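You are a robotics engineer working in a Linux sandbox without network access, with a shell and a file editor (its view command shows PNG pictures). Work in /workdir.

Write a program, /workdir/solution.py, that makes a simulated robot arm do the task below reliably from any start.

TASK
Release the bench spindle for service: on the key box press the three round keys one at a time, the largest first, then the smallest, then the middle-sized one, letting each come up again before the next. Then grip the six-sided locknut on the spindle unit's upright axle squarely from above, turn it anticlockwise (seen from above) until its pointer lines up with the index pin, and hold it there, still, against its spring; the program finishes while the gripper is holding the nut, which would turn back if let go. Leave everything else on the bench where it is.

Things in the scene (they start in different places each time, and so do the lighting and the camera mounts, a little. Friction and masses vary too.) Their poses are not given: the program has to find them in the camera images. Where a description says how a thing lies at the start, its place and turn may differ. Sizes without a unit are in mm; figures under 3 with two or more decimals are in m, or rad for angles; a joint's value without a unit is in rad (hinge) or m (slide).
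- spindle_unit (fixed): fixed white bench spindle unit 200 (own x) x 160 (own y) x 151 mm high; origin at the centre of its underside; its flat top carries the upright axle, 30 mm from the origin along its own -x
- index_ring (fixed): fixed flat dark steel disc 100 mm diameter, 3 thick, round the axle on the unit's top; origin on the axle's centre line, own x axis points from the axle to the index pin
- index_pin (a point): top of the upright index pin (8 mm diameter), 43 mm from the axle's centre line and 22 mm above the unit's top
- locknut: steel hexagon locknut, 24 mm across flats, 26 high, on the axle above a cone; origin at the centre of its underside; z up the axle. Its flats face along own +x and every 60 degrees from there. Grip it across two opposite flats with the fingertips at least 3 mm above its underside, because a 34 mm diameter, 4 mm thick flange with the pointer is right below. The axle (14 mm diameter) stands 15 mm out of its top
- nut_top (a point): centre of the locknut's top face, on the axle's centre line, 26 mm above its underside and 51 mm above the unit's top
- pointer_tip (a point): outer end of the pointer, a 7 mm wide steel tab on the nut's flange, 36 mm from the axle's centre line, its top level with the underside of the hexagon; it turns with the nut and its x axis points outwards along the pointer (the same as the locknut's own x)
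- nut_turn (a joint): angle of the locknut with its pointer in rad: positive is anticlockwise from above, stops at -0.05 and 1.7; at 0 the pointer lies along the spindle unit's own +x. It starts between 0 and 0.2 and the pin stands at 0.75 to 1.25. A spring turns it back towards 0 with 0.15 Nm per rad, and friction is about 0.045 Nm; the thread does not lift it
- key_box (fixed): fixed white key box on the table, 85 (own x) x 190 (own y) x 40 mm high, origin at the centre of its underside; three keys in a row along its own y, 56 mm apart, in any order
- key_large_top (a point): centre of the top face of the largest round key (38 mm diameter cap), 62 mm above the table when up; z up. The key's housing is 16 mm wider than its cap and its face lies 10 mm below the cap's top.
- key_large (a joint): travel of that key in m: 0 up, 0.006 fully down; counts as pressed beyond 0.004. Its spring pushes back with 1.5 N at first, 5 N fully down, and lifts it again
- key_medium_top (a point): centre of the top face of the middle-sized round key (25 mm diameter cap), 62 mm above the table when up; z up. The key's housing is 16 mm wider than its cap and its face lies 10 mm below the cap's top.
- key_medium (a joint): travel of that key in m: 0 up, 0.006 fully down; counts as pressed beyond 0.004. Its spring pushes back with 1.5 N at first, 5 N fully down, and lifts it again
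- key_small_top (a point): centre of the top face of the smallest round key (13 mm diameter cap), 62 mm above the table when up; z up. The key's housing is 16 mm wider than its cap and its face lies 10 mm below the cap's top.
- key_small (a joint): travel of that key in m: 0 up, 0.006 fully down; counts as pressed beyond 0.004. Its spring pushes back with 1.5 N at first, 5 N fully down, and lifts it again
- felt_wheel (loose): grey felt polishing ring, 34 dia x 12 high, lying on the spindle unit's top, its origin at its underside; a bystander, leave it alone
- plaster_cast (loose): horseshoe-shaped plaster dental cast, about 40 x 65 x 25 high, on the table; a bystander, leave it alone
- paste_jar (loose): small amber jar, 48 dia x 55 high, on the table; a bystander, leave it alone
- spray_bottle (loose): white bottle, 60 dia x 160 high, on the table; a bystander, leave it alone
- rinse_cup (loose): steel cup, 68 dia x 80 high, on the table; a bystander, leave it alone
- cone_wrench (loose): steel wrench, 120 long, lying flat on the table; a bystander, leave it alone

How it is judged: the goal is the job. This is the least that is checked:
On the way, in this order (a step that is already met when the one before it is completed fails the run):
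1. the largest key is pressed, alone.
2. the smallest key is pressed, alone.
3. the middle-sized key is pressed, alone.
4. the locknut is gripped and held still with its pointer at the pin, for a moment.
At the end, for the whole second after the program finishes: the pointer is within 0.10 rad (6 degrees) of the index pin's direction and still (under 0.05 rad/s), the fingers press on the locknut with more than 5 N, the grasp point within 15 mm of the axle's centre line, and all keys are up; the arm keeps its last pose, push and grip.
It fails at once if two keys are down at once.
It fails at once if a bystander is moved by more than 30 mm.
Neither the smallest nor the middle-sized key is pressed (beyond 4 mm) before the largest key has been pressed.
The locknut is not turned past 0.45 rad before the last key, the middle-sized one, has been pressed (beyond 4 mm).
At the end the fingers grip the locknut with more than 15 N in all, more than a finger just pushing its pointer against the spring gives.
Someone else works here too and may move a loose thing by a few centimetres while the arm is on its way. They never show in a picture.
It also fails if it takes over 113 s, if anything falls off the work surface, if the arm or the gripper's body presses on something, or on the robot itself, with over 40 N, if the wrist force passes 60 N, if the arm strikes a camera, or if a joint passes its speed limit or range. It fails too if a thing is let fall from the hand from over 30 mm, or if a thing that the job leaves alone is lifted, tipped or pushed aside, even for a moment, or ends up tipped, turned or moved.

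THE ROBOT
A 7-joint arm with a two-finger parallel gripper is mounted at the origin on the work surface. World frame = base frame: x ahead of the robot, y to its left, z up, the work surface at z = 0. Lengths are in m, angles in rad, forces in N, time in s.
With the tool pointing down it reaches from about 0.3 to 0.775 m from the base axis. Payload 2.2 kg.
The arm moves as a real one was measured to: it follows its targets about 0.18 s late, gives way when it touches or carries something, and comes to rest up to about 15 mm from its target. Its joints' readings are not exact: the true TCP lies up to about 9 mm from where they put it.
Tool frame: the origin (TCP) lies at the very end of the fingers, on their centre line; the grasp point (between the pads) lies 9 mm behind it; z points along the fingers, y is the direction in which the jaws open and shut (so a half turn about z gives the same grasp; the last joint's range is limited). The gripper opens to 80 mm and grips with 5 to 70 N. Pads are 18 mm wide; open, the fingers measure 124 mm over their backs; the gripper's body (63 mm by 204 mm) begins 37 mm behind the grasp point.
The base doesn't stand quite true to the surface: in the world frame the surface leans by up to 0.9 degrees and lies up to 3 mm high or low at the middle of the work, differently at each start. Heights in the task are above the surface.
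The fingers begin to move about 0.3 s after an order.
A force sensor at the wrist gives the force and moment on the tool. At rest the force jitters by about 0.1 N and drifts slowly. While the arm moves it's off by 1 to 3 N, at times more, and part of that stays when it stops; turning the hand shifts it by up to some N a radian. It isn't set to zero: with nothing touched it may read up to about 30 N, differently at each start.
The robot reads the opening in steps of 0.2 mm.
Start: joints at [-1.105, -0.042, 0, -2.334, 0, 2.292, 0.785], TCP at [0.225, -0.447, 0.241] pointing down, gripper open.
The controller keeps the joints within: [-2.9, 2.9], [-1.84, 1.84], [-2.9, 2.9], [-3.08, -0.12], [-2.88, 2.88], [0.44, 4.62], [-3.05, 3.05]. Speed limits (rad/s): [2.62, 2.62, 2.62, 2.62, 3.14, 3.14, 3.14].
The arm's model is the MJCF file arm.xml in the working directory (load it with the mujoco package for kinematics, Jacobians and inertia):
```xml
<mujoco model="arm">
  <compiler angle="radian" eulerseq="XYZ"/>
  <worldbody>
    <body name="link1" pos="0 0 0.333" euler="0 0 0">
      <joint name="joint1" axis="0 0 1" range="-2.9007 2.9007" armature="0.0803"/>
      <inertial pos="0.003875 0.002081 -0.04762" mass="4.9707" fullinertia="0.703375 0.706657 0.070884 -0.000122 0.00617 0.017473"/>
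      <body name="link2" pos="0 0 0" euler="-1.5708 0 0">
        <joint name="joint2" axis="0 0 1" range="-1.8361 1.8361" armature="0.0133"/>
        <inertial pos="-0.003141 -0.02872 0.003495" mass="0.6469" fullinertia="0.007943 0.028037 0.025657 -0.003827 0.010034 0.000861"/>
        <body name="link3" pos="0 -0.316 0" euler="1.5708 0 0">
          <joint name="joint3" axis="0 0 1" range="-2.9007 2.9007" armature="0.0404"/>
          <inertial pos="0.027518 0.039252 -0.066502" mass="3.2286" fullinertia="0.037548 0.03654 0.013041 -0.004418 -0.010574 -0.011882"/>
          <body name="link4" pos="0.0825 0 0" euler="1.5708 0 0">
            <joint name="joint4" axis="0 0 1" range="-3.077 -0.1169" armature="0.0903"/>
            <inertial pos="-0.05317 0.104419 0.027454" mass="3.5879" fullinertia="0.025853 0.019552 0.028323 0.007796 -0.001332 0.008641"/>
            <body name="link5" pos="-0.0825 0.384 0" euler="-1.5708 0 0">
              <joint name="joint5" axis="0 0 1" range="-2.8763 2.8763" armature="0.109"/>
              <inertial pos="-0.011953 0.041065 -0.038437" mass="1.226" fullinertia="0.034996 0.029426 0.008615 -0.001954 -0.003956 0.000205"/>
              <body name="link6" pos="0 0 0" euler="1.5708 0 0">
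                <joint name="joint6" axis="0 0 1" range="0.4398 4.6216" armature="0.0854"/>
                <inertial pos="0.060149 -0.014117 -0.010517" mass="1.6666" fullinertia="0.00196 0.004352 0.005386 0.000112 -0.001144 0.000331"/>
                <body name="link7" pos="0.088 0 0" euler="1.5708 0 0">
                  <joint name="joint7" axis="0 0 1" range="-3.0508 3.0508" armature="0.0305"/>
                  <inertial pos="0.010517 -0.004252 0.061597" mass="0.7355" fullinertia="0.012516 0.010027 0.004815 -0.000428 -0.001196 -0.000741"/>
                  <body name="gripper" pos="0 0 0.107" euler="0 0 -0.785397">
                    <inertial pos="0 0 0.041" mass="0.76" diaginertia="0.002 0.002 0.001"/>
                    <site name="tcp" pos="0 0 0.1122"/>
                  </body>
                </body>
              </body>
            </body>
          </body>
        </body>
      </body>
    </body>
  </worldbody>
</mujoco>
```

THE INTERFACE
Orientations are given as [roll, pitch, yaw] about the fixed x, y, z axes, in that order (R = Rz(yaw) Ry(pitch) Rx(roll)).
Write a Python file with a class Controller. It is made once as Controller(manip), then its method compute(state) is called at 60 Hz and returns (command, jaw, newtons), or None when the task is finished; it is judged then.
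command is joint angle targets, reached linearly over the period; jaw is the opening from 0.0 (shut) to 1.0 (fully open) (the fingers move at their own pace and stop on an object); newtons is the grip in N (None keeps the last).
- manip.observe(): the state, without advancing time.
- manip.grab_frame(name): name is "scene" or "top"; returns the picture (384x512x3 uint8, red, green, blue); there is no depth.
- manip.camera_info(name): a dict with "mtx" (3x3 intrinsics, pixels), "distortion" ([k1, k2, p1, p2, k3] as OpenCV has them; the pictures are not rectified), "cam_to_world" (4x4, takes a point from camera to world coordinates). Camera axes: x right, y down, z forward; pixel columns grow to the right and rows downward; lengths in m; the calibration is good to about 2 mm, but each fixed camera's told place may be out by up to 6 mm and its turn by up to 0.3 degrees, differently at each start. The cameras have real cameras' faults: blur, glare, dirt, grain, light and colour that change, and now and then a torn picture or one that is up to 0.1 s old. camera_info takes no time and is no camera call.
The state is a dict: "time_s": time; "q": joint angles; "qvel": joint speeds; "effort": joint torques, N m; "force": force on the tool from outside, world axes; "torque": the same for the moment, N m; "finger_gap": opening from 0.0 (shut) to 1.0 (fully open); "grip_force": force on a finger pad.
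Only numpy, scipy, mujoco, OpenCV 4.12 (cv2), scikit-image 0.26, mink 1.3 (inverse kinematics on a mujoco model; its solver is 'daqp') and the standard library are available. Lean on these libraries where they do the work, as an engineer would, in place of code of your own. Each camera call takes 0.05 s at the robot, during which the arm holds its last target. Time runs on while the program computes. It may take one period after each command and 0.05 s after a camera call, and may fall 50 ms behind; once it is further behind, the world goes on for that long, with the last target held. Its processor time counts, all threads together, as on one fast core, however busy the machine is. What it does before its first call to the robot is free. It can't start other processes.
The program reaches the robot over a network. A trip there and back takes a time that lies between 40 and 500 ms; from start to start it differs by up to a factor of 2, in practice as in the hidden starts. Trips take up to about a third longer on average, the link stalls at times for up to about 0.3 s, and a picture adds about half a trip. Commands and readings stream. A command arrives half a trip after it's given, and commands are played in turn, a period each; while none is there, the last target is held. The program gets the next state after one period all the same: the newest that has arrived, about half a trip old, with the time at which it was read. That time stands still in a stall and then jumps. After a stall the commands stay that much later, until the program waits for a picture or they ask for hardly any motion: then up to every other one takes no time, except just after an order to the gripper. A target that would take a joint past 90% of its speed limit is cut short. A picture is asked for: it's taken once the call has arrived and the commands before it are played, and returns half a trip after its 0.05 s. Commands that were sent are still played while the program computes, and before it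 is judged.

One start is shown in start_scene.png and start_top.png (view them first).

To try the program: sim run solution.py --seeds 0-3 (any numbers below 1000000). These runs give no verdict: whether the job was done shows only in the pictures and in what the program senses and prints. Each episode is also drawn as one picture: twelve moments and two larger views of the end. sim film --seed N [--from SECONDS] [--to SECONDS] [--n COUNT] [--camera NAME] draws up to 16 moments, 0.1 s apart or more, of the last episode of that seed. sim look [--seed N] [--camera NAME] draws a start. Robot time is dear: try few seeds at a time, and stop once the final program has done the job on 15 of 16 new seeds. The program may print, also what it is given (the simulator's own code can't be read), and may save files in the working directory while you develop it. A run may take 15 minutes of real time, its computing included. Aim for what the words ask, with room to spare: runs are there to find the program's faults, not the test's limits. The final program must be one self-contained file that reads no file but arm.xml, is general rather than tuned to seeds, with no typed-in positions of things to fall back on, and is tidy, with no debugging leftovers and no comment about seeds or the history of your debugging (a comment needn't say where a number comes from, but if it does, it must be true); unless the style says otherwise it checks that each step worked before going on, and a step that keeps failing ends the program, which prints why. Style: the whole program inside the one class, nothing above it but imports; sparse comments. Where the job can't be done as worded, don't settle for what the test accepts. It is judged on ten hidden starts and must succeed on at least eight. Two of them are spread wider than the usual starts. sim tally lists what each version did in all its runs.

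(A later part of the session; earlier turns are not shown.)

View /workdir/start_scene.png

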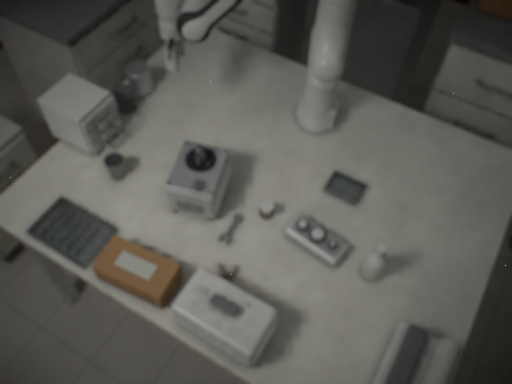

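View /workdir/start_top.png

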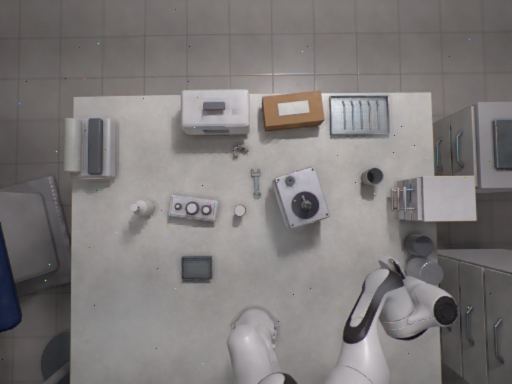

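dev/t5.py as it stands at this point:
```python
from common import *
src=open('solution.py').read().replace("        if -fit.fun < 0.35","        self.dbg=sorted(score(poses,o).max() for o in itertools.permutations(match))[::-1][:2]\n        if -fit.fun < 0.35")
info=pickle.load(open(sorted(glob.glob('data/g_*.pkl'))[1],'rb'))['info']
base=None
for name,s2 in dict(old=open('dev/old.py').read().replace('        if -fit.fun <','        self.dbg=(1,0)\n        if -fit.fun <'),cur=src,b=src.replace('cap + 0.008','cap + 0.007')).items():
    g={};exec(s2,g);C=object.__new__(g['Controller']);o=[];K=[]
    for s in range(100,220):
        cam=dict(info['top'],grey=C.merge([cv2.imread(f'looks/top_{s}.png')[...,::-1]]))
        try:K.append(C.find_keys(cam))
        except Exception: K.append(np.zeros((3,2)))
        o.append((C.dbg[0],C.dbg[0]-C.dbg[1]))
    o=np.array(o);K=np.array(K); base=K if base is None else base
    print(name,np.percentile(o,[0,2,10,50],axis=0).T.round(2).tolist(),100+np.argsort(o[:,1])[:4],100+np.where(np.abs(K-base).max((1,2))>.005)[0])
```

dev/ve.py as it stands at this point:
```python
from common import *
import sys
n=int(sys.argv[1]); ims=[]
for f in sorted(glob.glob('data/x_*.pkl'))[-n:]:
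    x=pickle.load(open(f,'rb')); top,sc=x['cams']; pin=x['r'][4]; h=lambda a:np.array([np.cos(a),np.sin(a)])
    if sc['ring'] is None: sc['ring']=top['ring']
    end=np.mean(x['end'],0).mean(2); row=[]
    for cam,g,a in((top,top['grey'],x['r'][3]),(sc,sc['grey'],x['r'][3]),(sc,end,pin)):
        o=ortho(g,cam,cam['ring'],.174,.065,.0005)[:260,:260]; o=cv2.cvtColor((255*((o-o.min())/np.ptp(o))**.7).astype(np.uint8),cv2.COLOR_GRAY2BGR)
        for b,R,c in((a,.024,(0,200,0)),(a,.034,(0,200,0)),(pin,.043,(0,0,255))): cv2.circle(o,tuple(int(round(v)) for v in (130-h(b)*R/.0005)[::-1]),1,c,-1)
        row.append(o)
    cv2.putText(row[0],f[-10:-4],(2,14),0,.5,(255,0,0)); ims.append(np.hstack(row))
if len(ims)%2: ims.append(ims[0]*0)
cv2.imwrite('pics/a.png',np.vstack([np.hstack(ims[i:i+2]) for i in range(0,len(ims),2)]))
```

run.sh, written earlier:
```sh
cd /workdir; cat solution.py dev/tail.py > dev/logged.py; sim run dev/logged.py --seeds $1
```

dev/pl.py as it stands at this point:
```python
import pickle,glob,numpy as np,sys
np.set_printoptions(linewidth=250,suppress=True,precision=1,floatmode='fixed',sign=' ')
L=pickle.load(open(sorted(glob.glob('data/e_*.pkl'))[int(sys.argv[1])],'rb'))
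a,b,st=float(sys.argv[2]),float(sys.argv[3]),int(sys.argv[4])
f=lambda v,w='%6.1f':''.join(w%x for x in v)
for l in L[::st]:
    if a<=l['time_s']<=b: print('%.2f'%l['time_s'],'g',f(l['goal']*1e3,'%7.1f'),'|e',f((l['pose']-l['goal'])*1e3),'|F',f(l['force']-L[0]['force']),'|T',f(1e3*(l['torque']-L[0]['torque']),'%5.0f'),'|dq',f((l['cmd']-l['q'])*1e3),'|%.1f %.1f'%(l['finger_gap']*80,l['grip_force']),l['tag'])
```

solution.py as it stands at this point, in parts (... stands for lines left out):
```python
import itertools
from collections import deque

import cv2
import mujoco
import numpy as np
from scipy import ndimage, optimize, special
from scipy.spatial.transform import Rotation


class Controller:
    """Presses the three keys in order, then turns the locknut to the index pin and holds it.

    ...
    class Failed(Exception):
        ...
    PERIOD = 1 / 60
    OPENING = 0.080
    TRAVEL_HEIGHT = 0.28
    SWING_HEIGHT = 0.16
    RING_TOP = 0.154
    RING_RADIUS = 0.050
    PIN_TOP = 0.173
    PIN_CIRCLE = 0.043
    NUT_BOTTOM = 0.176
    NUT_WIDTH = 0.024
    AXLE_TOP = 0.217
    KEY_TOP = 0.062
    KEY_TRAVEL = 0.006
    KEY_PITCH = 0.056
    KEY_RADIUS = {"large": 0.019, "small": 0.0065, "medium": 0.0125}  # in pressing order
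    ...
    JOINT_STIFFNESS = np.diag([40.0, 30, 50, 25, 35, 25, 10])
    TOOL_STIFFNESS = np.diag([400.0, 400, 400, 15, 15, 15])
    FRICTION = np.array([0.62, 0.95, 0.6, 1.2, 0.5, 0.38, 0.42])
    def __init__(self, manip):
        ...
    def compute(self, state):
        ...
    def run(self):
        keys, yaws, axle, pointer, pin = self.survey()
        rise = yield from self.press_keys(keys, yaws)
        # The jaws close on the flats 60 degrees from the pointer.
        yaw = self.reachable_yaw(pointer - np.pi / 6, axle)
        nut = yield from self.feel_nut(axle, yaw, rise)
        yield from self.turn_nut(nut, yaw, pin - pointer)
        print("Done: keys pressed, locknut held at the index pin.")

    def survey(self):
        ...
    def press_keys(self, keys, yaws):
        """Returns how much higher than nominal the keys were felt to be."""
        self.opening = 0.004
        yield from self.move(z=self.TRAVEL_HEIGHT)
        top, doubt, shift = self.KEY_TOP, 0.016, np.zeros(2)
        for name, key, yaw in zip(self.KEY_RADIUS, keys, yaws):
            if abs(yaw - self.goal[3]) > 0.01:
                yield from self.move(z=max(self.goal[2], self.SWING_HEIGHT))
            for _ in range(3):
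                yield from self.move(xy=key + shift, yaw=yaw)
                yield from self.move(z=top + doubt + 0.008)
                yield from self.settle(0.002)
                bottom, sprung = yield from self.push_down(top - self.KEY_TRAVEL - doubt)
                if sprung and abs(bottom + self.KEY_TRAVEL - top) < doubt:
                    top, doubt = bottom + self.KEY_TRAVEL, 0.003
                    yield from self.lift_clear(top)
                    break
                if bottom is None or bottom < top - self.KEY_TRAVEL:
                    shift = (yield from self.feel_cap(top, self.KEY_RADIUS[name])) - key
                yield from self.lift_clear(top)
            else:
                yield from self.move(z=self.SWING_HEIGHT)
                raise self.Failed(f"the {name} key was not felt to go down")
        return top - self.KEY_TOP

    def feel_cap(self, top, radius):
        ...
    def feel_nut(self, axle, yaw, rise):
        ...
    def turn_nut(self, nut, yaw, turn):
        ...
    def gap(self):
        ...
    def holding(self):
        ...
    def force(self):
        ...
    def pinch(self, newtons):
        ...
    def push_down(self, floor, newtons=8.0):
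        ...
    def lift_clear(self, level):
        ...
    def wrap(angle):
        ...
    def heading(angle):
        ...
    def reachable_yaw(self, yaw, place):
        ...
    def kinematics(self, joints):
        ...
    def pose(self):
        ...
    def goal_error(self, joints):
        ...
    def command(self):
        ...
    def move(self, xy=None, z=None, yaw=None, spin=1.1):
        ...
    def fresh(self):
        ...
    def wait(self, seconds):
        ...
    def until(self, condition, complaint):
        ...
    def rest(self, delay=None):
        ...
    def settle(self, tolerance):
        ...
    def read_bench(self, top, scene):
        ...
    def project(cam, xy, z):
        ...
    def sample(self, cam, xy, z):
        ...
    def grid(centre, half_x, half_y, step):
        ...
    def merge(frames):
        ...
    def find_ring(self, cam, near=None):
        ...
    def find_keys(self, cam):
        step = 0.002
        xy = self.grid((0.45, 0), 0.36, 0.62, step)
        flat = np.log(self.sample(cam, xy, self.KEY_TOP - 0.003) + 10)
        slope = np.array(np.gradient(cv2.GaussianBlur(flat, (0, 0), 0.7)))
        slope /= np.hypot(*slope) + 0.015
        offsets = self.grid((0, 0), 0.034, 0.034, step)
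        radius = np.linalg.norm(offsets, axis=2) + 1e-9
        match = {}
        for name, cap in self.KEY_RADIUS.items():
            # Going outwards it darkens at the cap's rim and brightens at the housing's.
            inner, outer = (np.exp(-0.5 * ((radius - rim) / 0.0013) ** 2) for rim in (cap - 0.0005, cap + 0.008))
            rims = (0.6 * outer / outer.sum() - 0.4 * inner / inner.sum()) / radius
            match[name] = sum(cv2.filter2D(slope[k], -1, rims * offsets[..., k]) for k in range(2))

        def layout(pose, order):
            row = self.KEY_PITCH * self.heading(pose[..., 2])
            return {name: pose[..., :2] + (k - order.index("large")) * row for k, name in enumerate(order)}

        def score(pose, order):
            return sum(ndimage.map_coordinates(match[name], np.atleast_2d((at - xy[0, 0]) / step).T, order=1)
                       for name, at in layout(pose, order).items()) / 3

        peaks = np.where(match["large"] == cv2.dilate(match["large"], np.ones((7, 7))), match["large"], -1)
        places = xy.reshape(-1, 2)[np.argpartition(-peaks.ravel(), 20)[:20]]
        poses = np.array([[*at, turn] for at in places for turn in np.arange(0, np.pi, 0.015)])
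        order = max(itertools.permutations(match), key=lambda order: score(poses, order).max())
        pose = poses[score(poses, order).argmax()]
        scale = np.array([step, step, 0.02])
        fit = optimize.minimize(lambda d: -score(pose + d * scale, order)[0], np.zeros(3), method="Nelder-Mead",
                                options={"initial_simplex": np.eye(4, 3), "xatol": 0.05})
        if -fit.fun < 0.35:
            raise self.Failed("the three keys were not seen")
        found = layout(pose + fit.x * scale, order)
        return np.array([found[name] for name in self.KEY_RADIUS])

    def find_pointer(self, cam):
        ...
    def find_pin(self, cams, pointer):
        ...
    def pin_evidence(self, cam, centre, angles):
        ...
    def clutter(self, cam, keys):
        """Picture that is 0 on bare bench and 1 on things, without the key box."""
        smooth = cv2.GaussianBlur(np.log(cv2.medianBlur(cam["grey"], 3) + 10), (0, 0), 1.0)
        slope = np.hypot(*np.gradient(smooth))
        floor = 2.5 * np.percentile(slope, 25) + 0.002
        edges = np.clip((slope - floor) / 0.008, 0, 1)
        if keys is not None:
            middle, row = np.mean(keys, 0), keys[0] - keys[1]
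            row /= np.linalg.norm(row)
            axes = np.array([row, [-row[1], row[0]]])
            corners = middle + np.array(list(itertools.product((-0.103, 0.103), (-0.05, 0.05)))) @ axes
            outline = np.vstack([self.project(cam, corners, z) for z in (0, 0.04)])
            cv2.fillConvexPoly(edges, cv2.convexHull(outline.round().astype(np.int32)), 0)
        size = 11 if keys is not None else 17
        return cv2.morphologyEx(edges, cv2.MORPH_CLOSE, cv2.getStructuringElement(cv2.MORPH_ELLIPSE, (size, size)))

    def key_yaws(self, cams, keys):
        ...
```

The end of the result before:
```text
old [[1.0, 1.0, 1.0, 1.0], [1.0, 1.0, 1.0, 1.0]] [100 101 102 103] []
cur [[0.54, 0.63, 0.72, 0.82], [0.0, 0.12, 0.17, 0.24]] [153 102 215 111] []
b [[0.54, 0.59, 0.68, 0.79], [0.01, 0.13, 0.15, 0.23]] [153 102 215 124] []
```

```bash
cd /workdir; python3 - <<'E'
s=open('solution.py').read()
i=s.index("            # Going outwards");j=s.index("        def layout")
s=s[:i]+'''            # Going outwards it brightens at the housing's rim and, unless in shadow, darkens at the cap's.
            match[name] = 0.7 * brightening(cap + 0.008) + 0.3 * np.maximum(-brightening(cap - 0.0005), 0)

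'''+s[j:]
s=s.replace('''        match = {}
''','''
        def brightening(rim):
            circle = np.exp(-0.5 * ((radius - rim) / 0.0013) ** 2)
            return sum(cv2.filter2D(slope[k], -1, circle / circle.sum() * offsets[..., k] / radius) for k in range(2))

        match = {}
''').replace("optimize, special","optimize").replace("-fit.fun < 0.35","-fit.fun < 0.45")
open('solution.py','w').write(s)
E
sed -i 's/0\.35/0.45/g' dev/t5.py; python3 dev/t5.py; bash dev/run.sh 118,172,153,130
```

```text
old [[1.0, 1.0, 1.0, 1.0], [1.0, 1.0, 1.0, 1.0]] [100 101 102 103] []
cur [[0.55, 0.64, 0.71, 0.81], [0.05, 0.1, 0.15, 0.23]] [102 124 153 215] []
b [[0.49, 0.57, 0.65, 0.78], [0.05, 0.07, 0.13, 0.22]] [102 124 111 215] []
seed 118: ran (65.48 s, 0.41 s of it while the program computed)
  peaks (forces smoothed over 0.04 s; joint_speed as a share of its limit): {'wrist_N': 12.19, 'joint_speed': 0.57}
  printed:
    pin 0.875 ev 12.7; pin 0.925 ev 5.7; 0.0 lag 0.57 keys [680.4 116.  660.4 226.2 670.4 171.1] [139.4  -5.6  -5.6] axle [ 512.  -260.3] ptr -0.005 pin 0.885
    12.1   settle 2.6s [ 0.6  1.  -0.2  4.1 -1.5 -0.5]
    15.4 touch 62.5 True xyerr [-3.2 -1.3]
    21.9   settle 1.7s [-0.7  0.6 -1.6  0.6  1.9  0. ]
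    25.0 touch 63.2 True xyerr [-1.2 -1.2]
    29.2   settle 2.4s [-0.   2.   0.   2.4 -0.6  1.9]
    32.2 touch 62.8 True xyerr [-1.8 -2.4]
    37.7   settle 0.7s [ 0.3 -0.   3.3 -0.1 -0.3  1.7]
    39.2 pinch 23.7 moved [ 3.3 -6.  -0.2 -1.9] F [ 2.  -3.2 -0.2] 20
    42.0   settle 1.0s [ 0.2  0.4  1.  -0.  -2.  -8.4]
    43.5 pinch 23.7 moved [1.  1.6 0.1 1. ] F [ 0.5  0.5 -0.3] 20
    47.0   settle 1.6s [-0.3 -0.5 -2.5  3.6  1.3 -9.3]
    49.7 touch 219.0 False xyerr [-0.6  1. ]
    50.6 NUT felt-top/scene/used [ 5.1 -5.8] [ 3.7 -3. ] [ 4.7 -5. ] dz 2.0 keys dz 6.8
    55.5   settle 3.2s [ 1.  -0.4  0.4 -0.5 -2.6  0.7]
    56.7 pinch 23.6 moved [ 0.5  0.3 -0.1 -1.3] F [-2.1  1.4  1.3] 60
    62.4 END [-0.7 -0.5  7.5  0.4] gap 23.6 grip 60 F [-1.  -0.5 -0.5] Tz -0.099
    Done: keys pressed, locknut held at the index pin.
    log 1799218400024
seed 172: ran (60.3 s, 0.44 s of it while the program computed)
  peaks (forces smoothed over 0.04 s; joint_speed as a share of its limit): {'wrist_N': 11.8, 'joint_speed': 0.55}
  printed:
    pin 0.972 ev 15.2; pin 1.032 ev 3.2; 0.0 lag 0.52 keys [575.7 383.7 571.7 439.6 579.7 327.9] [123.8   8.8   8.8] axle [ 510.  -226.5] ptr -0.138 pin 0.972
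    9.7   settle 0.8s [-0.1 -1.5  1.6 -4.  -2.7 10.3]
    13.3 touch 59.1 True xyerr [-1.6  0.4]
    18.4   settle 0.8s [ 0.4 -0.6  1.5 -2.2 -4.3  1.1]
    21.3 touch 58.8 True xyerr [-1.7 -0.4]
    25.9   settle 2.6s [ 1.2  1.  -0.5  1.5 -3.4  0.6]
    28.8 touch 59.1 True xyerr [-2.6 -1.8]
    34.4   settle 0.7s [ 0.7 -0.1  3.8  0.4 -3.5 -0.1]
    35.9 pinch 23.9 moved [ 1.4 -4.1  0.  -0.9] F [-1.4 -1.1  0.6] 20
    38.6   settle 0.9s [ 0.5  0.4  1.8  0.2 -5.6 -9.4]
    40.0 pinch 23.7 moved [-0.7 -0.8  0.  -1.8] F [ 0.2 -0.9 -0.5] 20
    43.3   settle 1.6s [ 0.2  0.1 -1.9  2.4 -1.2 -7.3]
    45.5 touch 222.3 False xyerr [-1.3  0.4]
    46.2 NUT felt-top/scene/used [-0.6 -6.8] [0.4 1.3] [-0.3 -4.3] dz 5.3 keys dz 3.1
    50.2   settle 2.3s [ 0.9 -0.8 -0.3  0.  -1.8 -0.4]
    51.4 pinch 23.6 moved [ 0.1  0.  -0.  -0.2] F [-0.4  0.3  1.2] 60
    57.4 END [-1.  -0.8  8.2  0.4] gap 23.6 grip 60 F [0.1 0.3 0.1] Tz -0.454
    Done: keys pressed, locknut held at the index pin.
    log 1799218396444
seed 153: ran (63.13 s, 0.4 s of it while the program computed)
  peaks (forces smoothed over 0.04 s; joint_speed as a share of its limit): {'wrist_N': 13.47, 'joint_speed': 0.57}
  printed:
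    pin 1.036 ev 4.7; pin 1.086 ev 9.7; 0.0 lag 0.57 keys [ 462.8  -69.5  449.8 -180.8  456.3 -125.1] [104.8  59.8  -5.2] axle [565.7 219.4] ptr 0.386 pin 1.046
    11.6   settle 2.7s [ 0.8  0.3 -0.   0.5 -2.  -1.4]
    14.9 touch 58.2 True xyerr [-3.1  0.2]
    20.0   settle 1.7s [-0.9  0.3 -1.3  0.9  2.4 -0.2]
    22.8 touch 57.9 True xyerr [-0.9  0.6]
    27.1   settle 0.9s [-0.3 -2.   0.3 -1.  -1.2 -1.3]
    29.9 touch 58.1 True xyerr [-0.9  2.4]
    35.3   settle 0.7s [ 0.8 -2.7  0.5 -4.   0.8  8.1]
    36.8 pinch 23.7 moved [ 4.5 -4.5  0.1 -1.3] F [ 0.  -2.5  0.2] 20
    39.6   settle 1.0s [-0.7 -0.  -1.5  1.4  0.3 -1. ]
    41.1 pinch 23.7 moved [-0.1 -0.6  0.  -1.2] F [-0.3  0.   0. ] 20
    46.2   settle 3.4s [-1.4 -0.2 -0.   2.   3.3 -0.2]
    48.7 touch 220.8 False xyerr [ 0.1 -0.2]
    49.5 NUT felt-top/scene/used [ 3.6 -4.1] [ 0.9 -0.3] [ 2.8 -3. ] dz 3.8 keys dz 2.1
    53.7   settle 2.5s [ 0.9  0.6  0.5  3.5 -5.6  1.3]
    55.0 pinch 23.6 moved [ 0.3  0.7  0.3 -1.3] F [ 0.4  0.4 -0.3] 60
    60.0 END [-0.4 -0.4  7.8  0.4] gap 23.6 grip 60 F [-0.6 -0.3 -0.5] Tz -0.793
    Done: keys pressed, locknut held at the index pin.
    log 1799218396328
seed 130: ran (57.68 s, 0.45 s of it while the program computed)
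  peaks (forces smoothed over 0.04 s; joint_speed as a share of its limit): {'wrist_N': 13.74, 'joint_speed': 0.5}
  printed:
    pin 1.020 ev 13.0; pin 1.070 ev 8.2; 0.0 lag 0.49 keys [571.8 248.5 571.8 192.5 571.8 304.5] [103.5 103.5 103.5] axle [ 539.3 -220.5] ptr 0.070 pin 1.030
    10.4   settle 2.3s [ 0.5  1.  -0.5  2.7  1.2 -1. ]
    13.5 touch 65.5 True xyerr [-2.9 -1.9]
    15.8   settle 0.6s [ 0.3  1.4  1.5  3.3 -8.3 -0.7]
    18.6 touch 64.9 True xyerr [-0.8 -1.5]
    22.8   settle 2.1s [ 0.   0.4  0.2  0.4 -0.4 -0.1]
    25.5 touch 66.0 True xyerr [-0.2 -0.4]
    32.5   settle 2.2s [ 1.4 -0.7  0.7 -1.4 -3.5  1.1]
    34.0 pinch 23.7 moved [ 4.8 -7.5 -0.5 -6.7] F [ 5.9 -4.7  0.1] 20
    36.6   settle 0.9s [  2.5  -0.4   1.3  -3.6 -10.7  -1.9]
    38.0 pinch 23.7 moved [ 0.3  0.6  0.1 -0.2] F [ 0.4  0.4 -0.2] 20
    41.2   settle 1.5s [ 1.6 -0.7 -1.5 -0.6 -7.5 -1.4]
    43.8 touch 222.9 False xyerr [-2.5  1.1]
    44.5 NUT felt-top/scene/used [ 2.  -7.8] [ 9.4 -2.8] [ 4.2 -6.3] dz 5.9 keys dz 10.0
    48.3   settle 2.1s [-0.4  0.6 -1.1  3.7  1.1 -1.1]
    49.5 pinch 23.6 moved [ 0.2  0.6 -0.1 -0.3] F [ 0.2 -1.2  2. ] 60
    55.0 END [0.7 0.  9.  0.5] gap 23.6 grip 60 F [ 0.6 -0.8  0.2] Tz -0.316
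    Done: keys pressed, locknut held at the index pin.
    log 1799218394397
seed 118 drawn, picture: /workdir/pics/film_11_118.png
seed 130 drawn, picture: /workdir/pics/film_11_130.png
seed 153 drawn, picture: /workdir/pics/film_11_153.png
seed 172 drawn, picture: /workdir/pics/film_11_172.png
4 run
```

```bash
cd /workdir; python3 dev/ve.py 4; sim film --seed 172 --from 8 --to 31 --n 12 --camera top
```

View /workdir/pics/a.png

View /workdir/pics/film_11_172.png

```text
picture: /workdir/pics/part_0_172.png
```

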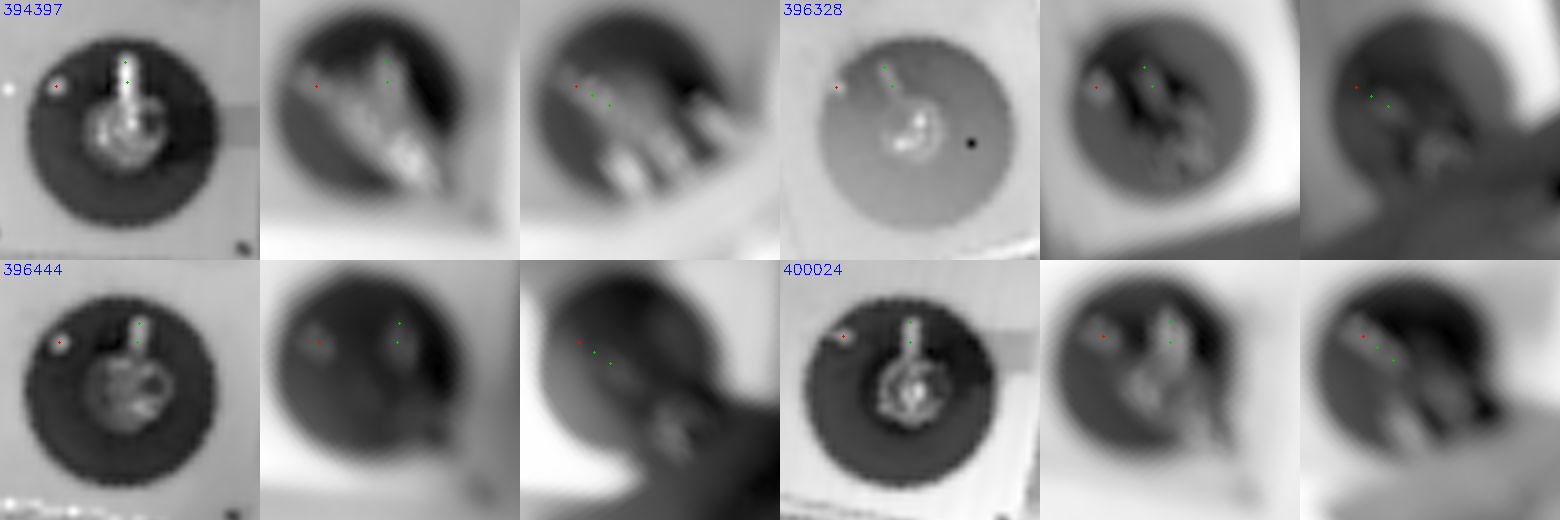

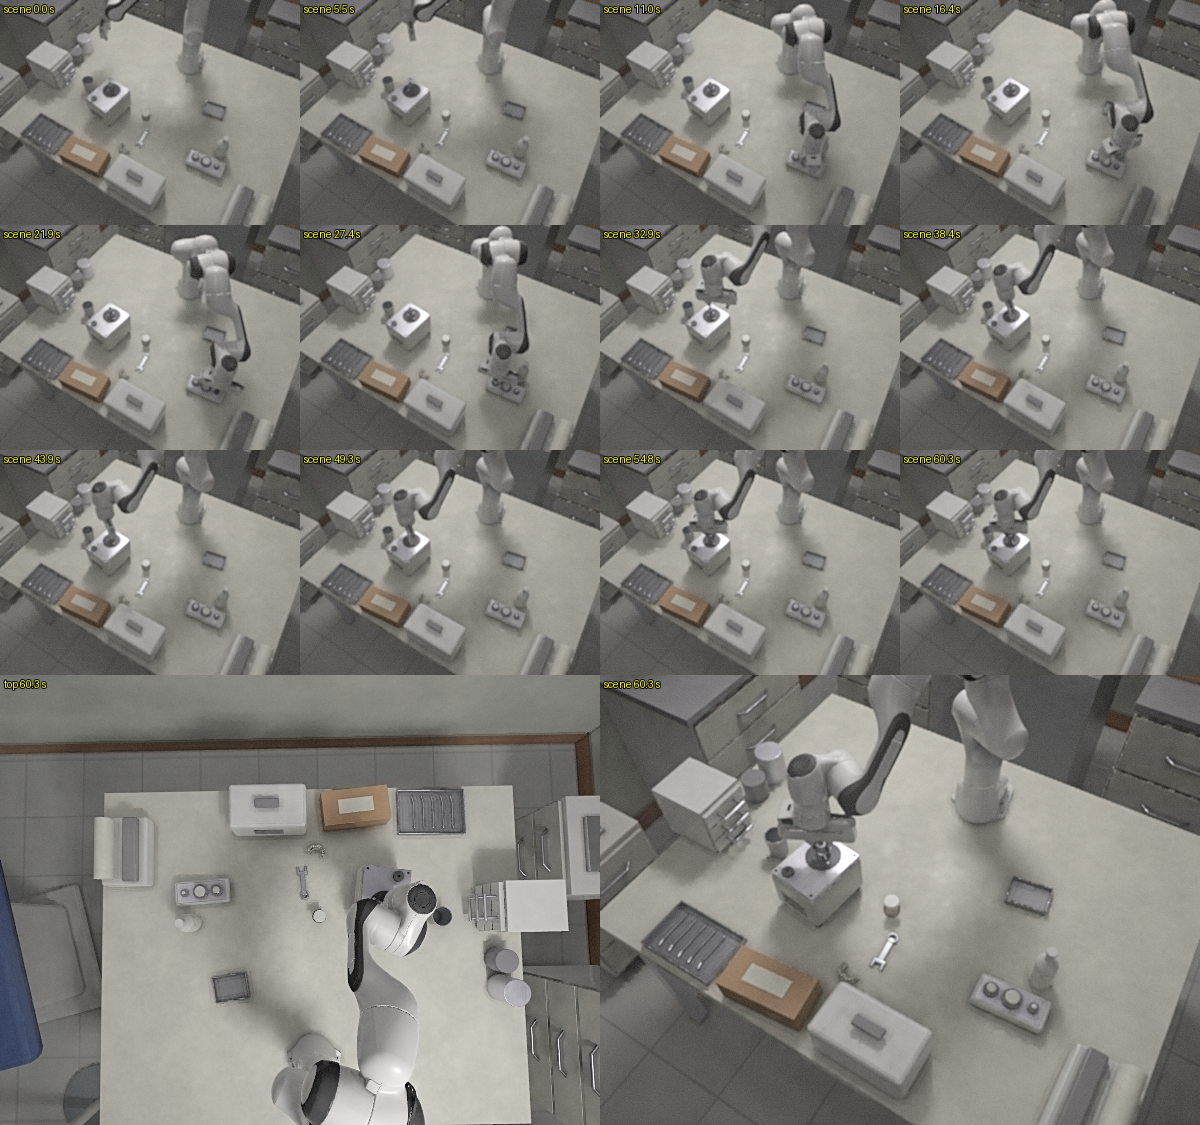

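```bash
cd /workdir; python3 - <<'E'
import pickle,numpy as np,glob
for f in sorted(glob.glob('data/e_*.pkl'))[-4:]:
    L=pickle.load(open(f,'rb')); y=np.array([l['pose'][3] for l in L]);T=np.array([l['torque'][2] for l in L]);g=np.array([l['grip_force'] for l in L])
    i=np.where(g>15)[0][0]; fr=(g<.1)&(np.arange(len(g))>i); h=(g>50)&(y>y[g>50][0]+.05)&(y<y[-1]-.05)
    print(f[-10:],'Tz slope free %.2f gripping %.2f'%(np.polyfit(y[fr],T[fr],1)[0],np.polyfit(y[h],T[h],1)[0]),'max|qvel| last s',np.ptp([l['q'] for l in L[-60:]],axis=0).max().round(4),'q7',min(l['q'][6] for l in L).round(2),max(l['q'][6] for l in L).round(2))
s=open('solution.py').read()
def rep(a,b):
    global s
    assert s.count(a)==1,a
    s=s.replace(a,b)
rep('''            if abs(yaw - self.goal[3]) > 0.01:
                yield from self.move(z=max(self.goal[2], self.SWING_HEIGHT))
''','''            yield from self.move(z=max(self.goal[2], self.SWING_HEIGHT))
''')
rep("self.KEY_TOP, 0.016,","self.KEY_TOP, 0.020,")
rep("if bottom is None or bottom < top - self.KEY_TRAVEL:",'if name != "large" and (bottom is None or bottom < top - self.KEY_TRAVEL - 0.002):')
rep('''                    yield from self.lift_clear(top)
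                    break
''','''                    yield from self.lift_clear(top)
                    print(f"Pressed and released the {name} key (stop felt at z = {bottom:.4f} m).")
                    break
''')
rep('''        print("Done: keys pressed, locknut held at the index pin.")''','''        error = self.wrap(self.pose()[3] - yaw - (pin - pointer))
        print(f"Done: pointer turned from {pointer:.2f} to the pin at {pin:.2f} rad (hand off by {error:.3f}), "
              f"held with {self.state['grip_force']:.0f} N across {1000 * self.gap():.1f} mm.")''')
rep('''        """Picture that is 0 on bare bench and 1 on things, without the key box."""''','''        """Picture that is 0 on bare bench and 1 on things; leaves out the key box if keys are given."""''')
open('solution.py','w').write(s)
E
cat solution.py; awk 'length>120' solution.py
```

```text
394397.pkl Tz slope free -0.10 gripping -0.26 max|qvel| last s 0.0 q7 -0.7 0.85
396328.pkl Tz slope free -0.91 gripping -1.10 max|qvel| last s 0.0 q7 -1.19 1.29
396444.pkl Tz slope free -0.20 gripping -0.37 max|qvel| last s 0.0 q7 -0.78 1.29
400024.pkl Tz slope free 0.12 gripping -0.03 max|qvel| last s 0.0 q7 -1.48 1.21
import itertools
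from collections import deque

import cv2
import mujoco
import numpy as np
from scipy import ndimage, optimize
from scipy.spatial.transform import Rotation


class Controller:
    """Presses the three keys in order, then turns the locknut to the index pin and holds it.

    The steps are generators that yield once per control period. A pose is
    [x, y, z, yaw] of the TCP with the tool pointing down.
    """

    class Failed(Exception):
        pass

    PERIOD = 1 / 60
    OPENING = 0.080
    TRAVEL_HEIGHT = 0.28
    SWING_HEIGHT = 0.16

    RING_TOP = 0.154
    RING_RADIUS = 0.050
    PIN_TOP = 0.173
    PIN_CIRCLE = 0.043
    NUT_BOTTOM = 0.176
    NUT_WIDTH = 0.024
    AXLE_TOP = 0.217
    KEY_TOP = 0.062
    KEY_TRAVEL = 0.006
    KEY_PITCH = 0.056
    KEY_RADIUS = {"large": 0.019, "small": 0.0065, "medium": 0.0125}  # in pressing order

    # Approximate servo model, used to cancel most of the joints' friction.
    JOINT_STIFFNESS = np.diag([40.0, 30, 50, 25, 35, 25, 10])
    TOOL_STIFFNESS = np.diag([400.0, 400, 400, 15, 15, 15])
    FRICTION = np.array([0.62, 0.95, 0.6, 1.2, 0.5, 0.38, 0.42])

    def __init__(self, manip):
        cv2.setNumThreads(1)
        self.model = mujoco.MjModel.from_xml_path("arm.xml")
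        self.data = mujoco.MjData(self.model)
        self.manip = manip
        self.state = manip.observe()
        self.recent = deque([self.state], maxlen=8)
        self.joints = np.array(self.state["q"])
        self.reference = self.joints.copy()
        self.trim = np.zeros(7)
        self.direction = np.zeros(7)
        self.assist = np.zeros(7)
        self.goal = self.pose()
        self.opening, self.grip = self.OPENING, 20.0
        self.lag = 0.5
        self.job = self.run()

    def compute(self, state):
        self.state = state
        self.recent.append(state)
        try:
            next(self.job)
        except StopIteration:
            return None
        except self.Failed as reason:
            print(f"Stopped: {reason}")
            return None
        return self.command(), self.opening / self.OPENING, self.grip

    # ---- the job ----

    def run(self):
        keys, yaws, axle, pointer, pin = self.survey()
        rise = yield from self.press_keys(keys, yaws)
        # The jaws close on the flats 60 degrees from the pointer.
        yaw = self.reachable_yaw(pointer - np.pi / 6, axle)
        nut = yield from self.feel_nut(axle, yaw, rise)
        yield from self.turn_nut(nut, yaw, pin - pointer)
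        error = self.wrap(self.pose()[3] - yaw - (pin - pointer))
        print(f"Done: pointer turned from {pointer:.2f} to the pin at {pin:.2f} rad (hand off by {error:.3f}), "
              f"held with {self.state['grip_force']:.0f} N across {1000 * self.gap():.1f} mm.")

    def survey(self):
        frames = {"top": [], "scene": []}
        for _ in range(3):
            stamps = []
            for name in ("top", "scene") * 4:
                frames[name].append(self.manip.grab_frame(name))
                stamps.append(self.manip.observe()["time_s"])
            self.lag = np.clip((np.median(np.diff(stamps)) - 0.05) / 1.5, 0.05, 0.7) + 0.25
            top, scene = (dict(self.manip.camera_info(name), grey=self.merge(frames[name])) for name in frames)
            try:
                return self.read_bench(top, scene)
            except self.Failed as reason:
                failure = reason
        raise failure

    def press_keys(self, keys, yaws):
        """Returns how much higher than nominal the keys were felt to be."""
        self.opening = 0.004
        yield from self.move(z=self.TRAVEL_HEIGHT)
        top, doubt, shift = self.KEY_TOP, 0.020, np.zeros(2)
        for name, key, yaw in zip(self.KEY_RADIUS, keys, yaws):
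            yield from self.move(z=max(self.goal[2], self.SWING_HEIGHT))
            for _ in range(3):
                yield from self.move(xy=key + shift, yaw=yaw)
                yield from self.move(z=top + doubt + 0.008)
                yield from self.settle(0.002)
                bottom, sprung = yield from self.push_down(top - self.KEY_TRAVEL - doubt)
                if sprung and abs(bottom + self.KEY_TRAVEL - top) < doubt:
                    top, doubt = bottom + self.KEY_TRAVEL, 0.003
                    yield from self.lift_clear(top)
                    print(f"Pressed and released the {name} key (stop felt at z = {bottom:.4f} m).")
                    break
                if name != "large" and (bottom is None or bottom < top - self.KEY_TRAVEL - 0.002):
                    shift = (yield from self.feel_cap(top, self.KEY_RADIUS[name])) - key
                yield from self.lift_clear(top)
            else:
                yield from self.move(z=self.SWING_HEIGHT)
                raise self.Failed(f"the {name} key was not felt to go down")
        return top - self.KEY_TOP

    def feel_cap(self, top, radius):
        """After missing a key: spirals outwards below its top until the fingers meet its side."""
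        centre = self.goal[:2].copy()
        yield from self.move(z=top - 0.004)
        yield from self.rest()
        zero = self.force()
        for share in np.linspace(0, 1, 400) ** 0.6:
            self.goal[:2] = centre + 0.016 * share * self.heading(6 * np.pi * share)
            yield
            push = (self.force() - zero)[:2]
            if np.linalg.norm(push) > 3.0:
                # Friction skews the push in the spiral's sense.
                towards = self.heading(np.arctan2(-push[1], -push[0]) - 0.6)
                return self.pose()[:2] + (radius + 0.006) * towards
        return centre

    def feel_nut(self, axle, yaw, rise):
        """Centre of the nut's underside as the joints' readings put it, found by touch."""
        yield from self.move(z=self.TRAVEL_HEIGHT)
        for _ in range(2):
            self.opening = self.OPENING
            normals, offsets, widths = [], [], []
            for turn in (yaw + np.pi / 3, yaw):
                yield from self.move(xy=axle, yaw=turn)
                yield from self.move(z=self.NUT_BOTTOM + rise + 0.017)
                yield from self.settle(0.003)
                widths.append((yield from self.pinch(20.0)))
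                here = self.pose()
                normals.append(self.heading(here[3] + np.pi / 2))
                offsets.append(normals[-1] @ here[:2])
                axle = axle + np.linalg.pinv(normals) @ (offsets - np.array(normals) @ axle)
                self.opening = self.OPENING
                yield from self.move(xy=axle)
                yield from self.until(lambda: self.gap() > 0.04, "the fingers did not open")
            # A pinch that lands high, on the axle, centres the hand just as well.
            if all(0.012 < width < 0.029 for width in widths):
                break
        else:
            raise self.Failed("the locknut was not felt between the fingers")

        yield from self.move(z=self.AXLE_TOP + rise + 0.018)
        yield from self.until(lambda: self.pose()[2] > self.goal[2] - 0.008, "the hand did not rise off the nut")
        self.opening = 0.0
        yield from self.settle(0.002)
        yield from self.until(lambda: self.gap() < 0.004, "the fingers did not shut above the axle")
        axle_top, _ = yield from self.push_down(self.AXLE_TOP + rise - 0.016, newtons=5.0)
        if axle_top is None:
            raise self.Failed("the axle's top was not felt")
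        yield from self.lift_clear(axle_top)
        return np.array([*axle, axle_top - (self.AXLE_TOP - self.NUT_BOTTOM)])

    def turn_nut(self, nut, yaw, turn):
        for _ in range(2):
            self.opening = 0.050
            yield from self.until(lambda: self.gap() > 0.04, "the fingers did not open")
            yield from self.move(xy=nut[:2], z=nut[2] + 0.008, yaw=yaw)
            yield from self.settle(0.001)
            yield from self.pinch(60.0)
            if not self.holding():
                continue
            yield from self.move(yaw=yaw + turn, spin=0.4)
            for _ in range(5):
                yield from self.rest()
                error = self.wrap(yaw + turn - self.pose()[3])
                if abs(error) < 0.008:
                    break
                yield from self.move(yaw=self.goal[3] + np.clip(error, -0.1, 0.1), spin=0.2)
            yield from self.wait(1.0)
            yield from self.rest()
            if self.holding() and abs(self.wrap(yaw + turn - self.pose()[3])) < 0.03:
                return
        raise self.Failed("the locknut could not be held squarely at the pin")

    # ---- touch ----

    def gap(self):
        return self.state["finger_gap"] * self.OPENING

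    def holding(self):
        return abs(self.gap() - self.NUT_WIDTH) < 0.0012 and self.state["grip_force"] > 25

    def force(self):
        return np.mean([state["force"] for state in self.recent], 0)

    def pinch(self, newtons):
        """Shuts the fingers, which draws the yielding arm to the middle of what they meet."""
        self.opening, self.grip = 0.0, newtons
        yield from self.wait(self.lag + 0.3)
        yield from self.until(lambda: self.gap() < 0.038, "the fingers were blocked")
        yield from self.rest(0.4)
        return self.gap()

    def push_down(self, floor, newtons=8.0):
        """Lowers the fingertips onto something firm.

        Returns the height reached (None if nothing was met above floor) and
        whether the last millimetres went against a spring.
        """
        zero, trace = self.force()[2], []
        while self.force()[2] - zero < newtons:
            if self.pose()[2] < floor or self.goal[2] < floor - 0.03:
                return None, False
            trace.append((self.pose()[2], self.state["force"][2]))
            if self.fresh():
                self.goal[2] -= min(0.014, 0.008 / self.lag) * self.PERIOD
            yield
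        yield from self.wait(0.3)
        bottom = self.pose()[2]
        height, push = (np.array(trace) - (bottom, 0)).T
        stroke, free = push[(height > 0.001) & (height < 0.0045)], push[height > 0.007][-20:]
        return bottom, len(stroke) > 0 and np.median(stroke) - np.median([zero, *free]) > 1.3

    def lift_clear(self, level):
        yield from self.move(z=max(level, self.pose()[2]) + 0.020)
        yield from self.until(lambda: self.pose()[2] > level + 0.005, "the fingers did not lift clear")

    # ---- motion ----

    @staticmethod
    def wrap(angle):
        return (angle + np.pi) % (2 * np.pi) - np.pi

    @staticmethod
    def heading(angle):
        return np.stack([np.cos(angle), np.sin(angle)], -1)

    def reachable_yaw(self, yaw, place):
        """The same grasp, half-turned if need be to leave the last joint room to turn the nut."""
        easiest = np.arctan2(place[1], place[0]) + 0.15
        return easiest + self.wrap(2 * (yaw - easiest)) / 2

    def kinematics(self, joints):
        self.data.qpos[:] = joints
        mujoco.mj_kinematics(self.model, self.data)
        mujoco.mj_comPos(self.model, self.data)
        tcp, jacobian = self.data.site("tcp"), np.zeros((6, 7))
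        mujoco.mj_jacSite(self.model, self.data, jacobian[:3], jacobian[3:], tcp.id)
        return tcp.xpos.copy(), tcp.xmat.reshape(3, 3).copy(), jacobian

    def pose(self):
        position, axes, _ = self.kinematics(self.state["q"])
        return np.array([*position, np.arctan2(axes[1, 0], axes[0, 0])])

    def goal_error(self, joints):
        position, axes, jacobian = self.kinematics(joints)
        turn = Rotation.from_euler("xyz", [np.pi, 0, self.goal[3]]) * Rotation.from_matrix(axes.T)
        return np.concatenate([self.goal[:3] - position, turn.as_rotvec()]), jacobian

    def command(self):
        used = [0, 1, 3, 4, 5, 6]
        error, jacobian = self.goal_error(self.joints)
        self.joints[used] += np.clip(np.linalg.lstsq(jacobian[:, used], error, rcond=0.01)[0], -0.04, 0.04)
        step = self.joints + self.trim - self.reference
        self.reference += step
        self.direction = np.clip(self.direction + step / 0.0005, -1, 1)
        self.assist += np.clip(self.direction - self.assist, -0.25, 0.25)
        stiffness = self.JOINT_STIFFNESS + jacobian.T @ self.TOOL_STIFFNESS @ jacobian
        return self.reference + np.linalg.solve(stiffness, self.FRICTION * self.assist)

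    def move(self, xy=None, z=None, yaw=None, spin=1.1):
        start, end = self.goal.copy(), self.goal.copy()
        for part, value in ((slice(2), xy), (2, z), (3, yaw)):
            if value is not None:
                end[part] = value
        distance = np.linalg.norm((end - start)[:3])
        seconds = max(distance / 0.28, 2.8 * np.sqrt(distance), abs(end[3] - start[3]) / spin)
        for share in np.linspace(0, 1, int(seconds / self.PERIOD) + 2)[1:]:
            self.goal = start + (end - start) * (1 - np.cos(np.pi * share)) / 2
            yield

    def fresh(self):
        return self.state["time_s"] > self.recent[len(self.recent) // 2]["time_s"]

    def wait(self, seconds):
        yield from range(round(seconds / self.PERIOD))

    def until(self, condition, complaint):
        for _ in self.wait(4.0):
            if condition():
                return
            yield
        raise self.Failed(complaint)

    def rest(self, delay=None):
        yield from self.wait(self.lag + 0.15 if delay is None else delay)
        for _ in self.wait(1.5):
            speed = np.abs(np.mean([state["qvel"] for state in self.recent], 0)).max()
            if self.fresh() and speed < 0.008 and np.ptp([state["finger_gap"] for state in self.recent]) < 0.004:
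                return
            yield

    def settle(self, tolerance):
        """Trims the joint targets until the arm rests on the goal."""
        for allowed in (tolerance, tolerance, 1.5 * tolerance, 2 * tolerance, 0.006):
            yield from self.rest()
            error, _ = self.goal_error(self.state["q"])
            distance = np.linalg.norm(error[:3] * (1, 1, 0.6))
            if distance < allowed and np.linalg.norm(error[3:]) < 0.005 + 10 * allowed:
                return
            if distance < 0.015:
                self.trim += self.joints - self.state["q"]
        raise self.Failed("the arm does not reach its target")

    # ---- vision ----

    def read_bench(self, top, scene):
        top["ring"] = self.find_ring(top)
        if top["ring"] is None:
            raise self.Failed("the index ring was not seen")
        scene["ring"] = self.find_ring(scene, top["ring"])
        cams = [cam for cam in (top, scene) if cam["ring"] is not None]
        keys = self.find_keys(top)
        pointer = self.find_pointer(top)
        pin = self.find_pin(cams, pointer)
        # The cameras' mounting errors are independent, so a blend is better than either.
        shift = 0.3 * (cams[-1]["ring"] - top["ring"])
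        return keys + shift, self.key_yaws(cams, keys), top["ring"] + shift, pointer, pin

    @staticmethod
    def project(cam, xy, z):
        xy = np.asarray(xy, float)
        pose, mtx = np.asarray(cam["cam_to_world"]), np.asarray(cam["mtx"])
        points = np.concatenate([xy, np.full(xy.shape[:-1] + (1,), z)], -1)
        local = (points - pose[:3, 3]) @ pose[:3, :3]
        x, y = local[..., 0] / local[..., 2], local[..., 1] / local[..., 2]
        k1, k2, p1, p2, k3 = cam["distortion"]
        r2 = x * x + y * y
        radial = 1 + r2 * (k1 + r2 * (k2 + r2 * k3))
        u = x * radial + 2 * p1 * x * y + p2 * (r2 + 2 * x * x)
        v = y * radial + 2 * p2 * x * y + p1 * (r2 + 2 * y * y)
        return np.stack([mtx[0, 0] * u + mtx[0, 2], mtx[1, 1] * v + mtx[1, 2]], -1)

    def sample(self, cam, xy, z):
        """Brightness at a 2-D array of points on the level plane at height z."""
        uv = self.project(cam, xy, z).astype(np.float32)
        values = cv2.remap(cam["grey"], uv, None, cv2.INTER_CUBIC, borderMode=cv2.BORDER_REPLICATE)
        return np.maximum(values, 1.0)

    @staticmethod
    def grid(centre, half_x, half_y, step):
        nx, ny = round(half_x / step), round(half_y / step)
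        return np.moveaxis(np.mgrid[-nx:nx + 1, -ny:ny + 1], 0, -1) * step + centre

    @staticmethod
    def merge(frames):
        """One grey picture from several, with less grain and no tears."""
        stack = np.array(frames, np.float32)
        level = stack.mean((1, 2), keepdims=True)
        stack = np.sort(stack * (level.mean(0) / np.maximum(level, 1)), 0)
        trim = (len(stack) + 1) // 4
        return cv2.cvtColor(stack[trim:len(stack) - trim].mean(0), cv2.COLOR_RGB2GRAY)

    def find_ring(self, cam, near=None):
        step = 0.004
        xy = self.grid((0.45, 0), 0.36, 0.62, step) if near is None else self.grid(near, 0.1, 0.1, step)
        flat = np.log(self.sample(cam, xy, self.RING_TOP) + 10)
        offsets = self.grid((0, 0), 0.068, 0.068, step)
        radius = np.linalg.norm(offsets, axis=2)
        sector = np.floor(np.arctan2(offsets[..., 1], offsets[..., 0]) * 6 / np.pi) % 12
        contrast = []
        for k in range(12):
            inner = (sector == k) & (radius > 0.034) & (radius < 0.048)
            outer = (sector == k) & (radius > 0.052) & (radius < 0.064)
            contrast.append(cv2.filter2D(flat, -1, outer / outer.sum() - inner / inner.sum()))
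        score = np.sort(contrast, 0)[1:6].mean(0)
        if score.max() < 0.15:
            return None
        centre = xy[np.unravel_index(score.argmax(), score.shape)]
        rays = self.heading(np.linspace(0, 2 * np.pi, 120, endpoint=False))
        radii = np.arange(0.040, 0.060, 0.00025)
        for _ in range(2):
            polar = self.sample(cam, centre + rays[:, None] * radii[:, None], self.RING_TOP)
            slope = ndimage.gaussian_filter1d(polar, 8, axis=1, order=1, mode="nearest")
            edge = centre + rays * radii[slope.argmax(1), None]
            fit = optimize.least_squares(lambda p: np.linalg.norm(edge - p[:2], axis=1) - p[2],
                                         [*centre, self.RING_RADIUS], loss="cauchy", f_scale=0.0006)
            centre = fit.x[:2]
        return centre if -0.008 < fit.x[2] - self.RING_RADIUS < 0.003 else None

    def find_keys(self, cam):
        step = 0.002
        xy = self.grid((0.45, 0), 0.36, 0.62, step)
        flat = np.log(self.sample(cam, xy, self.KEY_TOP - 0.003) + 10)
        slope = np.array(np.gradient(cv2.GaussianBlur(flat, (0, 0), 0.7)))
        slope /= np.hypot(*slope) + 0.015
        offsets = self.grid((0, 0), 0.034, 0.034, step)
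        radius = np.linalg.norm(offsets, axis=2) + 1e-9

        def brightening(rim):
            circle = np.exp(-0.5 * ((radius - rim) / 0.0013) ** 2)
            return sum(cv2.filter2D(slope[k], -1, circle / circle.sum() * offsets[..., k] / radius) for k in range(2))

        match = {}
        for name, cap in self.KEY_RADIUS.items():
            # Going outwards it brightens at the housing's rim and, unless in shadow, darkens at the cap's.
            match[name] = 0.7 * brightening(cap + 0.008) + 0.3 * np.maximum(-brightening(cap - 0.0005), 0)

        def layout(pose, order):
            row = self.KEY_PITCH * self.heading(pose[..., 2])
            return {name: pose[..., :2] + (k - order.index("large")) * row for k, name in enumerate(order)}

        def score(pose, order):
            return sum(ndimage.map_coordinates(match[name], np.atleast_2d((at - xy[0, 0]) / step).T, order=1)
                       for name, at in layout(pose, order).items()) / 3

        peaks = np.where(match["large"] == cv2.dilate(match["large"], np.ones((7, 7))), match["large"], -1)
        places = xy.reshape(-1, 2)[np.argpartition(-peaks.ravel(), 20)[:20]]
        poses = np.array([[*at, turn] for at in places for turn in np.arange(0, np.pi, 0.015)])
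        order = max(itertools.permutations(match), key=lambda order: score(poses, order).max())
        pose = poses[score(poses, order).argmax()]
        scale = np.array([step, step, 0.02])
        fit = optimize.minimize(lambda d: -score(pose + d * scale, order)[0], np.zeros(3), method="Nelder-Mead",
                                options={"initial_simplex": np.eye(4, 3), "xatol": 0.05})
        if -fit.fun < 0.45:
            raise self.Failed("the three keys were not seen")
        found = layout(pose + fit.x * scale, order)
        return np.array([found[name] for name in self.KEY_RADIUS])

    def find_pointer(self, cam):
        angles = np.arange(-np.pi, np.pi, 0.01)
        along = cam["ring"] + self.heading(angles)[:, None] * np.linspace(0.021, 0.034, 8)[:, None]
        across = self.heading(angles + np.pi / 2)[:, None]
        strip = {mm: self.sample(cam, along + across * mm / 1000, self.NUT_BOTTOM) for mm in (-8, -2, 0, 2, 8)}
        middle = (strip[-2] + strip[0] + strip[2]) / 3
        ridge = (middle - np.maximum(strip[-8], strip[8])).mean(1)
        if ridge.max() < 6:
            raise self.Failed("the pointer was not seen")
        weight = np.maximum(ridge - ridge.max() / 2, 0) * (np.cos(angles - angles[ridge.argmax()]) > 0.97)
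        return np.angle(weight @ np.exp(1j * angles))

    def find_pin(self, cams, pointer):
        angles = pointer + np.arange(0.48, 1.33, 0.01)
        # The blurred scene view mostly serves to tell the pin from specks in the top view.
        evidence = sum(weight * self.pin_evidence(cam, cam["ring"], angles) for weight, cam in zip((1, 0.4), cams))
        if evidence.max() < 1.5:
            raise self.Failed("the index pin was not seen")
        return angles[evidence.argmax()]

    def pin_evidence(self, cam, centre, angles):
        """How far a pin at each angle stands out of the ring's brightness, in noise levels."""
        turns = np.arange(angles[0] - 0.9, angles[-1] + 0.9, 0.025)
        radii = np.arange(0.022, 0.057, 0.001)
        xy = centre + self.heading(turns)[:, None] * radii[:, None]
        polar = np.log(self.sample(cam, xy, self.RING_TOP) + 10)
        bumps = polar - ndimage.median_filter(polar, (33, 1), mode="nearest")
        noise = 1.5 * np.median(np.abs(bumps[turns > angles[0]]), 0) + 0.01
        eye = np.asarray(cam["cam_to_world"])[:3, 3]
        stretch = (eye[2] - self.RING_TOP) / (eye[2] - self.PIN_TOP)
        evidence = []
        for pin in centre + self.PIN_CIRCLE * self.heading(angles):
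            seen = eye[:2] + (pin - eye[:2]) * stretch
            shape = np.exp(-0.5 * np.sum((xy - seen) ** 2, 2) / 0.0032 ** 2) * radii
            evidence.append(np.sum(shape * bumps / noise) / np.sum(shape))
        return np.array(evidence)

    def clutter(self, cam, keys):
        """Picture that is 0 on bare bench and 1 on things; leaves out the key box if keys are given."""
        smooth = cv2.GaussianBlur(np.log(cv2.medianBlur(cam["grey"], 3) + 10), (0, 0), 1.0)
        slope = np.hypot(*np.gradient(smooth))
        floor = 2.5 * np.percentile(slope, 25) + 0.002
        edges = np.clip((slope - floor) / 0.008, 0, 1)
        if keys is not None:
            middle, row = np.mean(keys, 0), keys[0] - keys[1]
            row /= np.linalg.norm(row)
            axes = np.array([row, [-row[1], row[0]]])
            corners = middle + np.array(list(itertools.product((-0.103, 0.103), (-0.05, 0.05)))) @ axes
            outline = np.vstack([self.project(cam, corners, z) for z in (0, 0.04)])
            cv2.fillConvexPoly(edges, cv2.convexHull(outline.round().astype(np.int32)), 0)
        size = 11 if keys is not None else 17
        return cv2.morphologyEx(edges, cv2.MORPH_CLOSE, cv2.getStructuringElement(cv2.MORPH_ELLIPSE, (size, size)))

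    def key_yaws(self, cams, keys):
        """Turn of the hand at each key that keeps its body furthest from tall things."""
        xy = self.grid(np.mean(keys, 0), 0.22, 0.22, 0.004)
        tall = np.ones(xy.shape[:2])
        for cam, masked, power in zip(cams, (keys, None), (1.3, 2)):
            mask = self.clutter(cam, masked)
            column = [self.sample(dict(cam, grey=1 + mask), xy + cam["ring"] - cams[0]["ring"], z) - 1
                      for z in np.linspace(0.02, 0.14, 7)]
            tall *= np.mean(column, 0) ** power
        middle, row = np.mean(keys, 0), keys[0] - keys[1]
        yaws = np.arctan2(middle[1], middle[0]) + np.pi / 4 + np.linspace(-np.pi / 2, np.pi / 2, 37)
        costs = []
        for key in keys:
            out_x = np.abs((xy - key) @ self.heading(yaws).T) - 0.032
            out_y = np.abs((xy - key) @ self.heading(yaws + np.pi / 2).T) - 0.102
            distance = np.hypot(np.maximum(out_x, 0), np.maximum(out_y, 0))
            cost = np.tensordot(tall, np.exp(-distance / 0.015), 2)
            costs.append(cost + 15 * np.sin(yaws - np.arctan2(row[1], row[0])) ** 2)
        a, b, c = np.ix_(*[range(len(yaws))] * 3)
        total = costs[0][a] + costs[1][b] + costs[2][c] + 10 * (a != b) + 10 * (b != c)
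        return yaws[list(np.unravel_index(total.argmin(), total.shape))]
```

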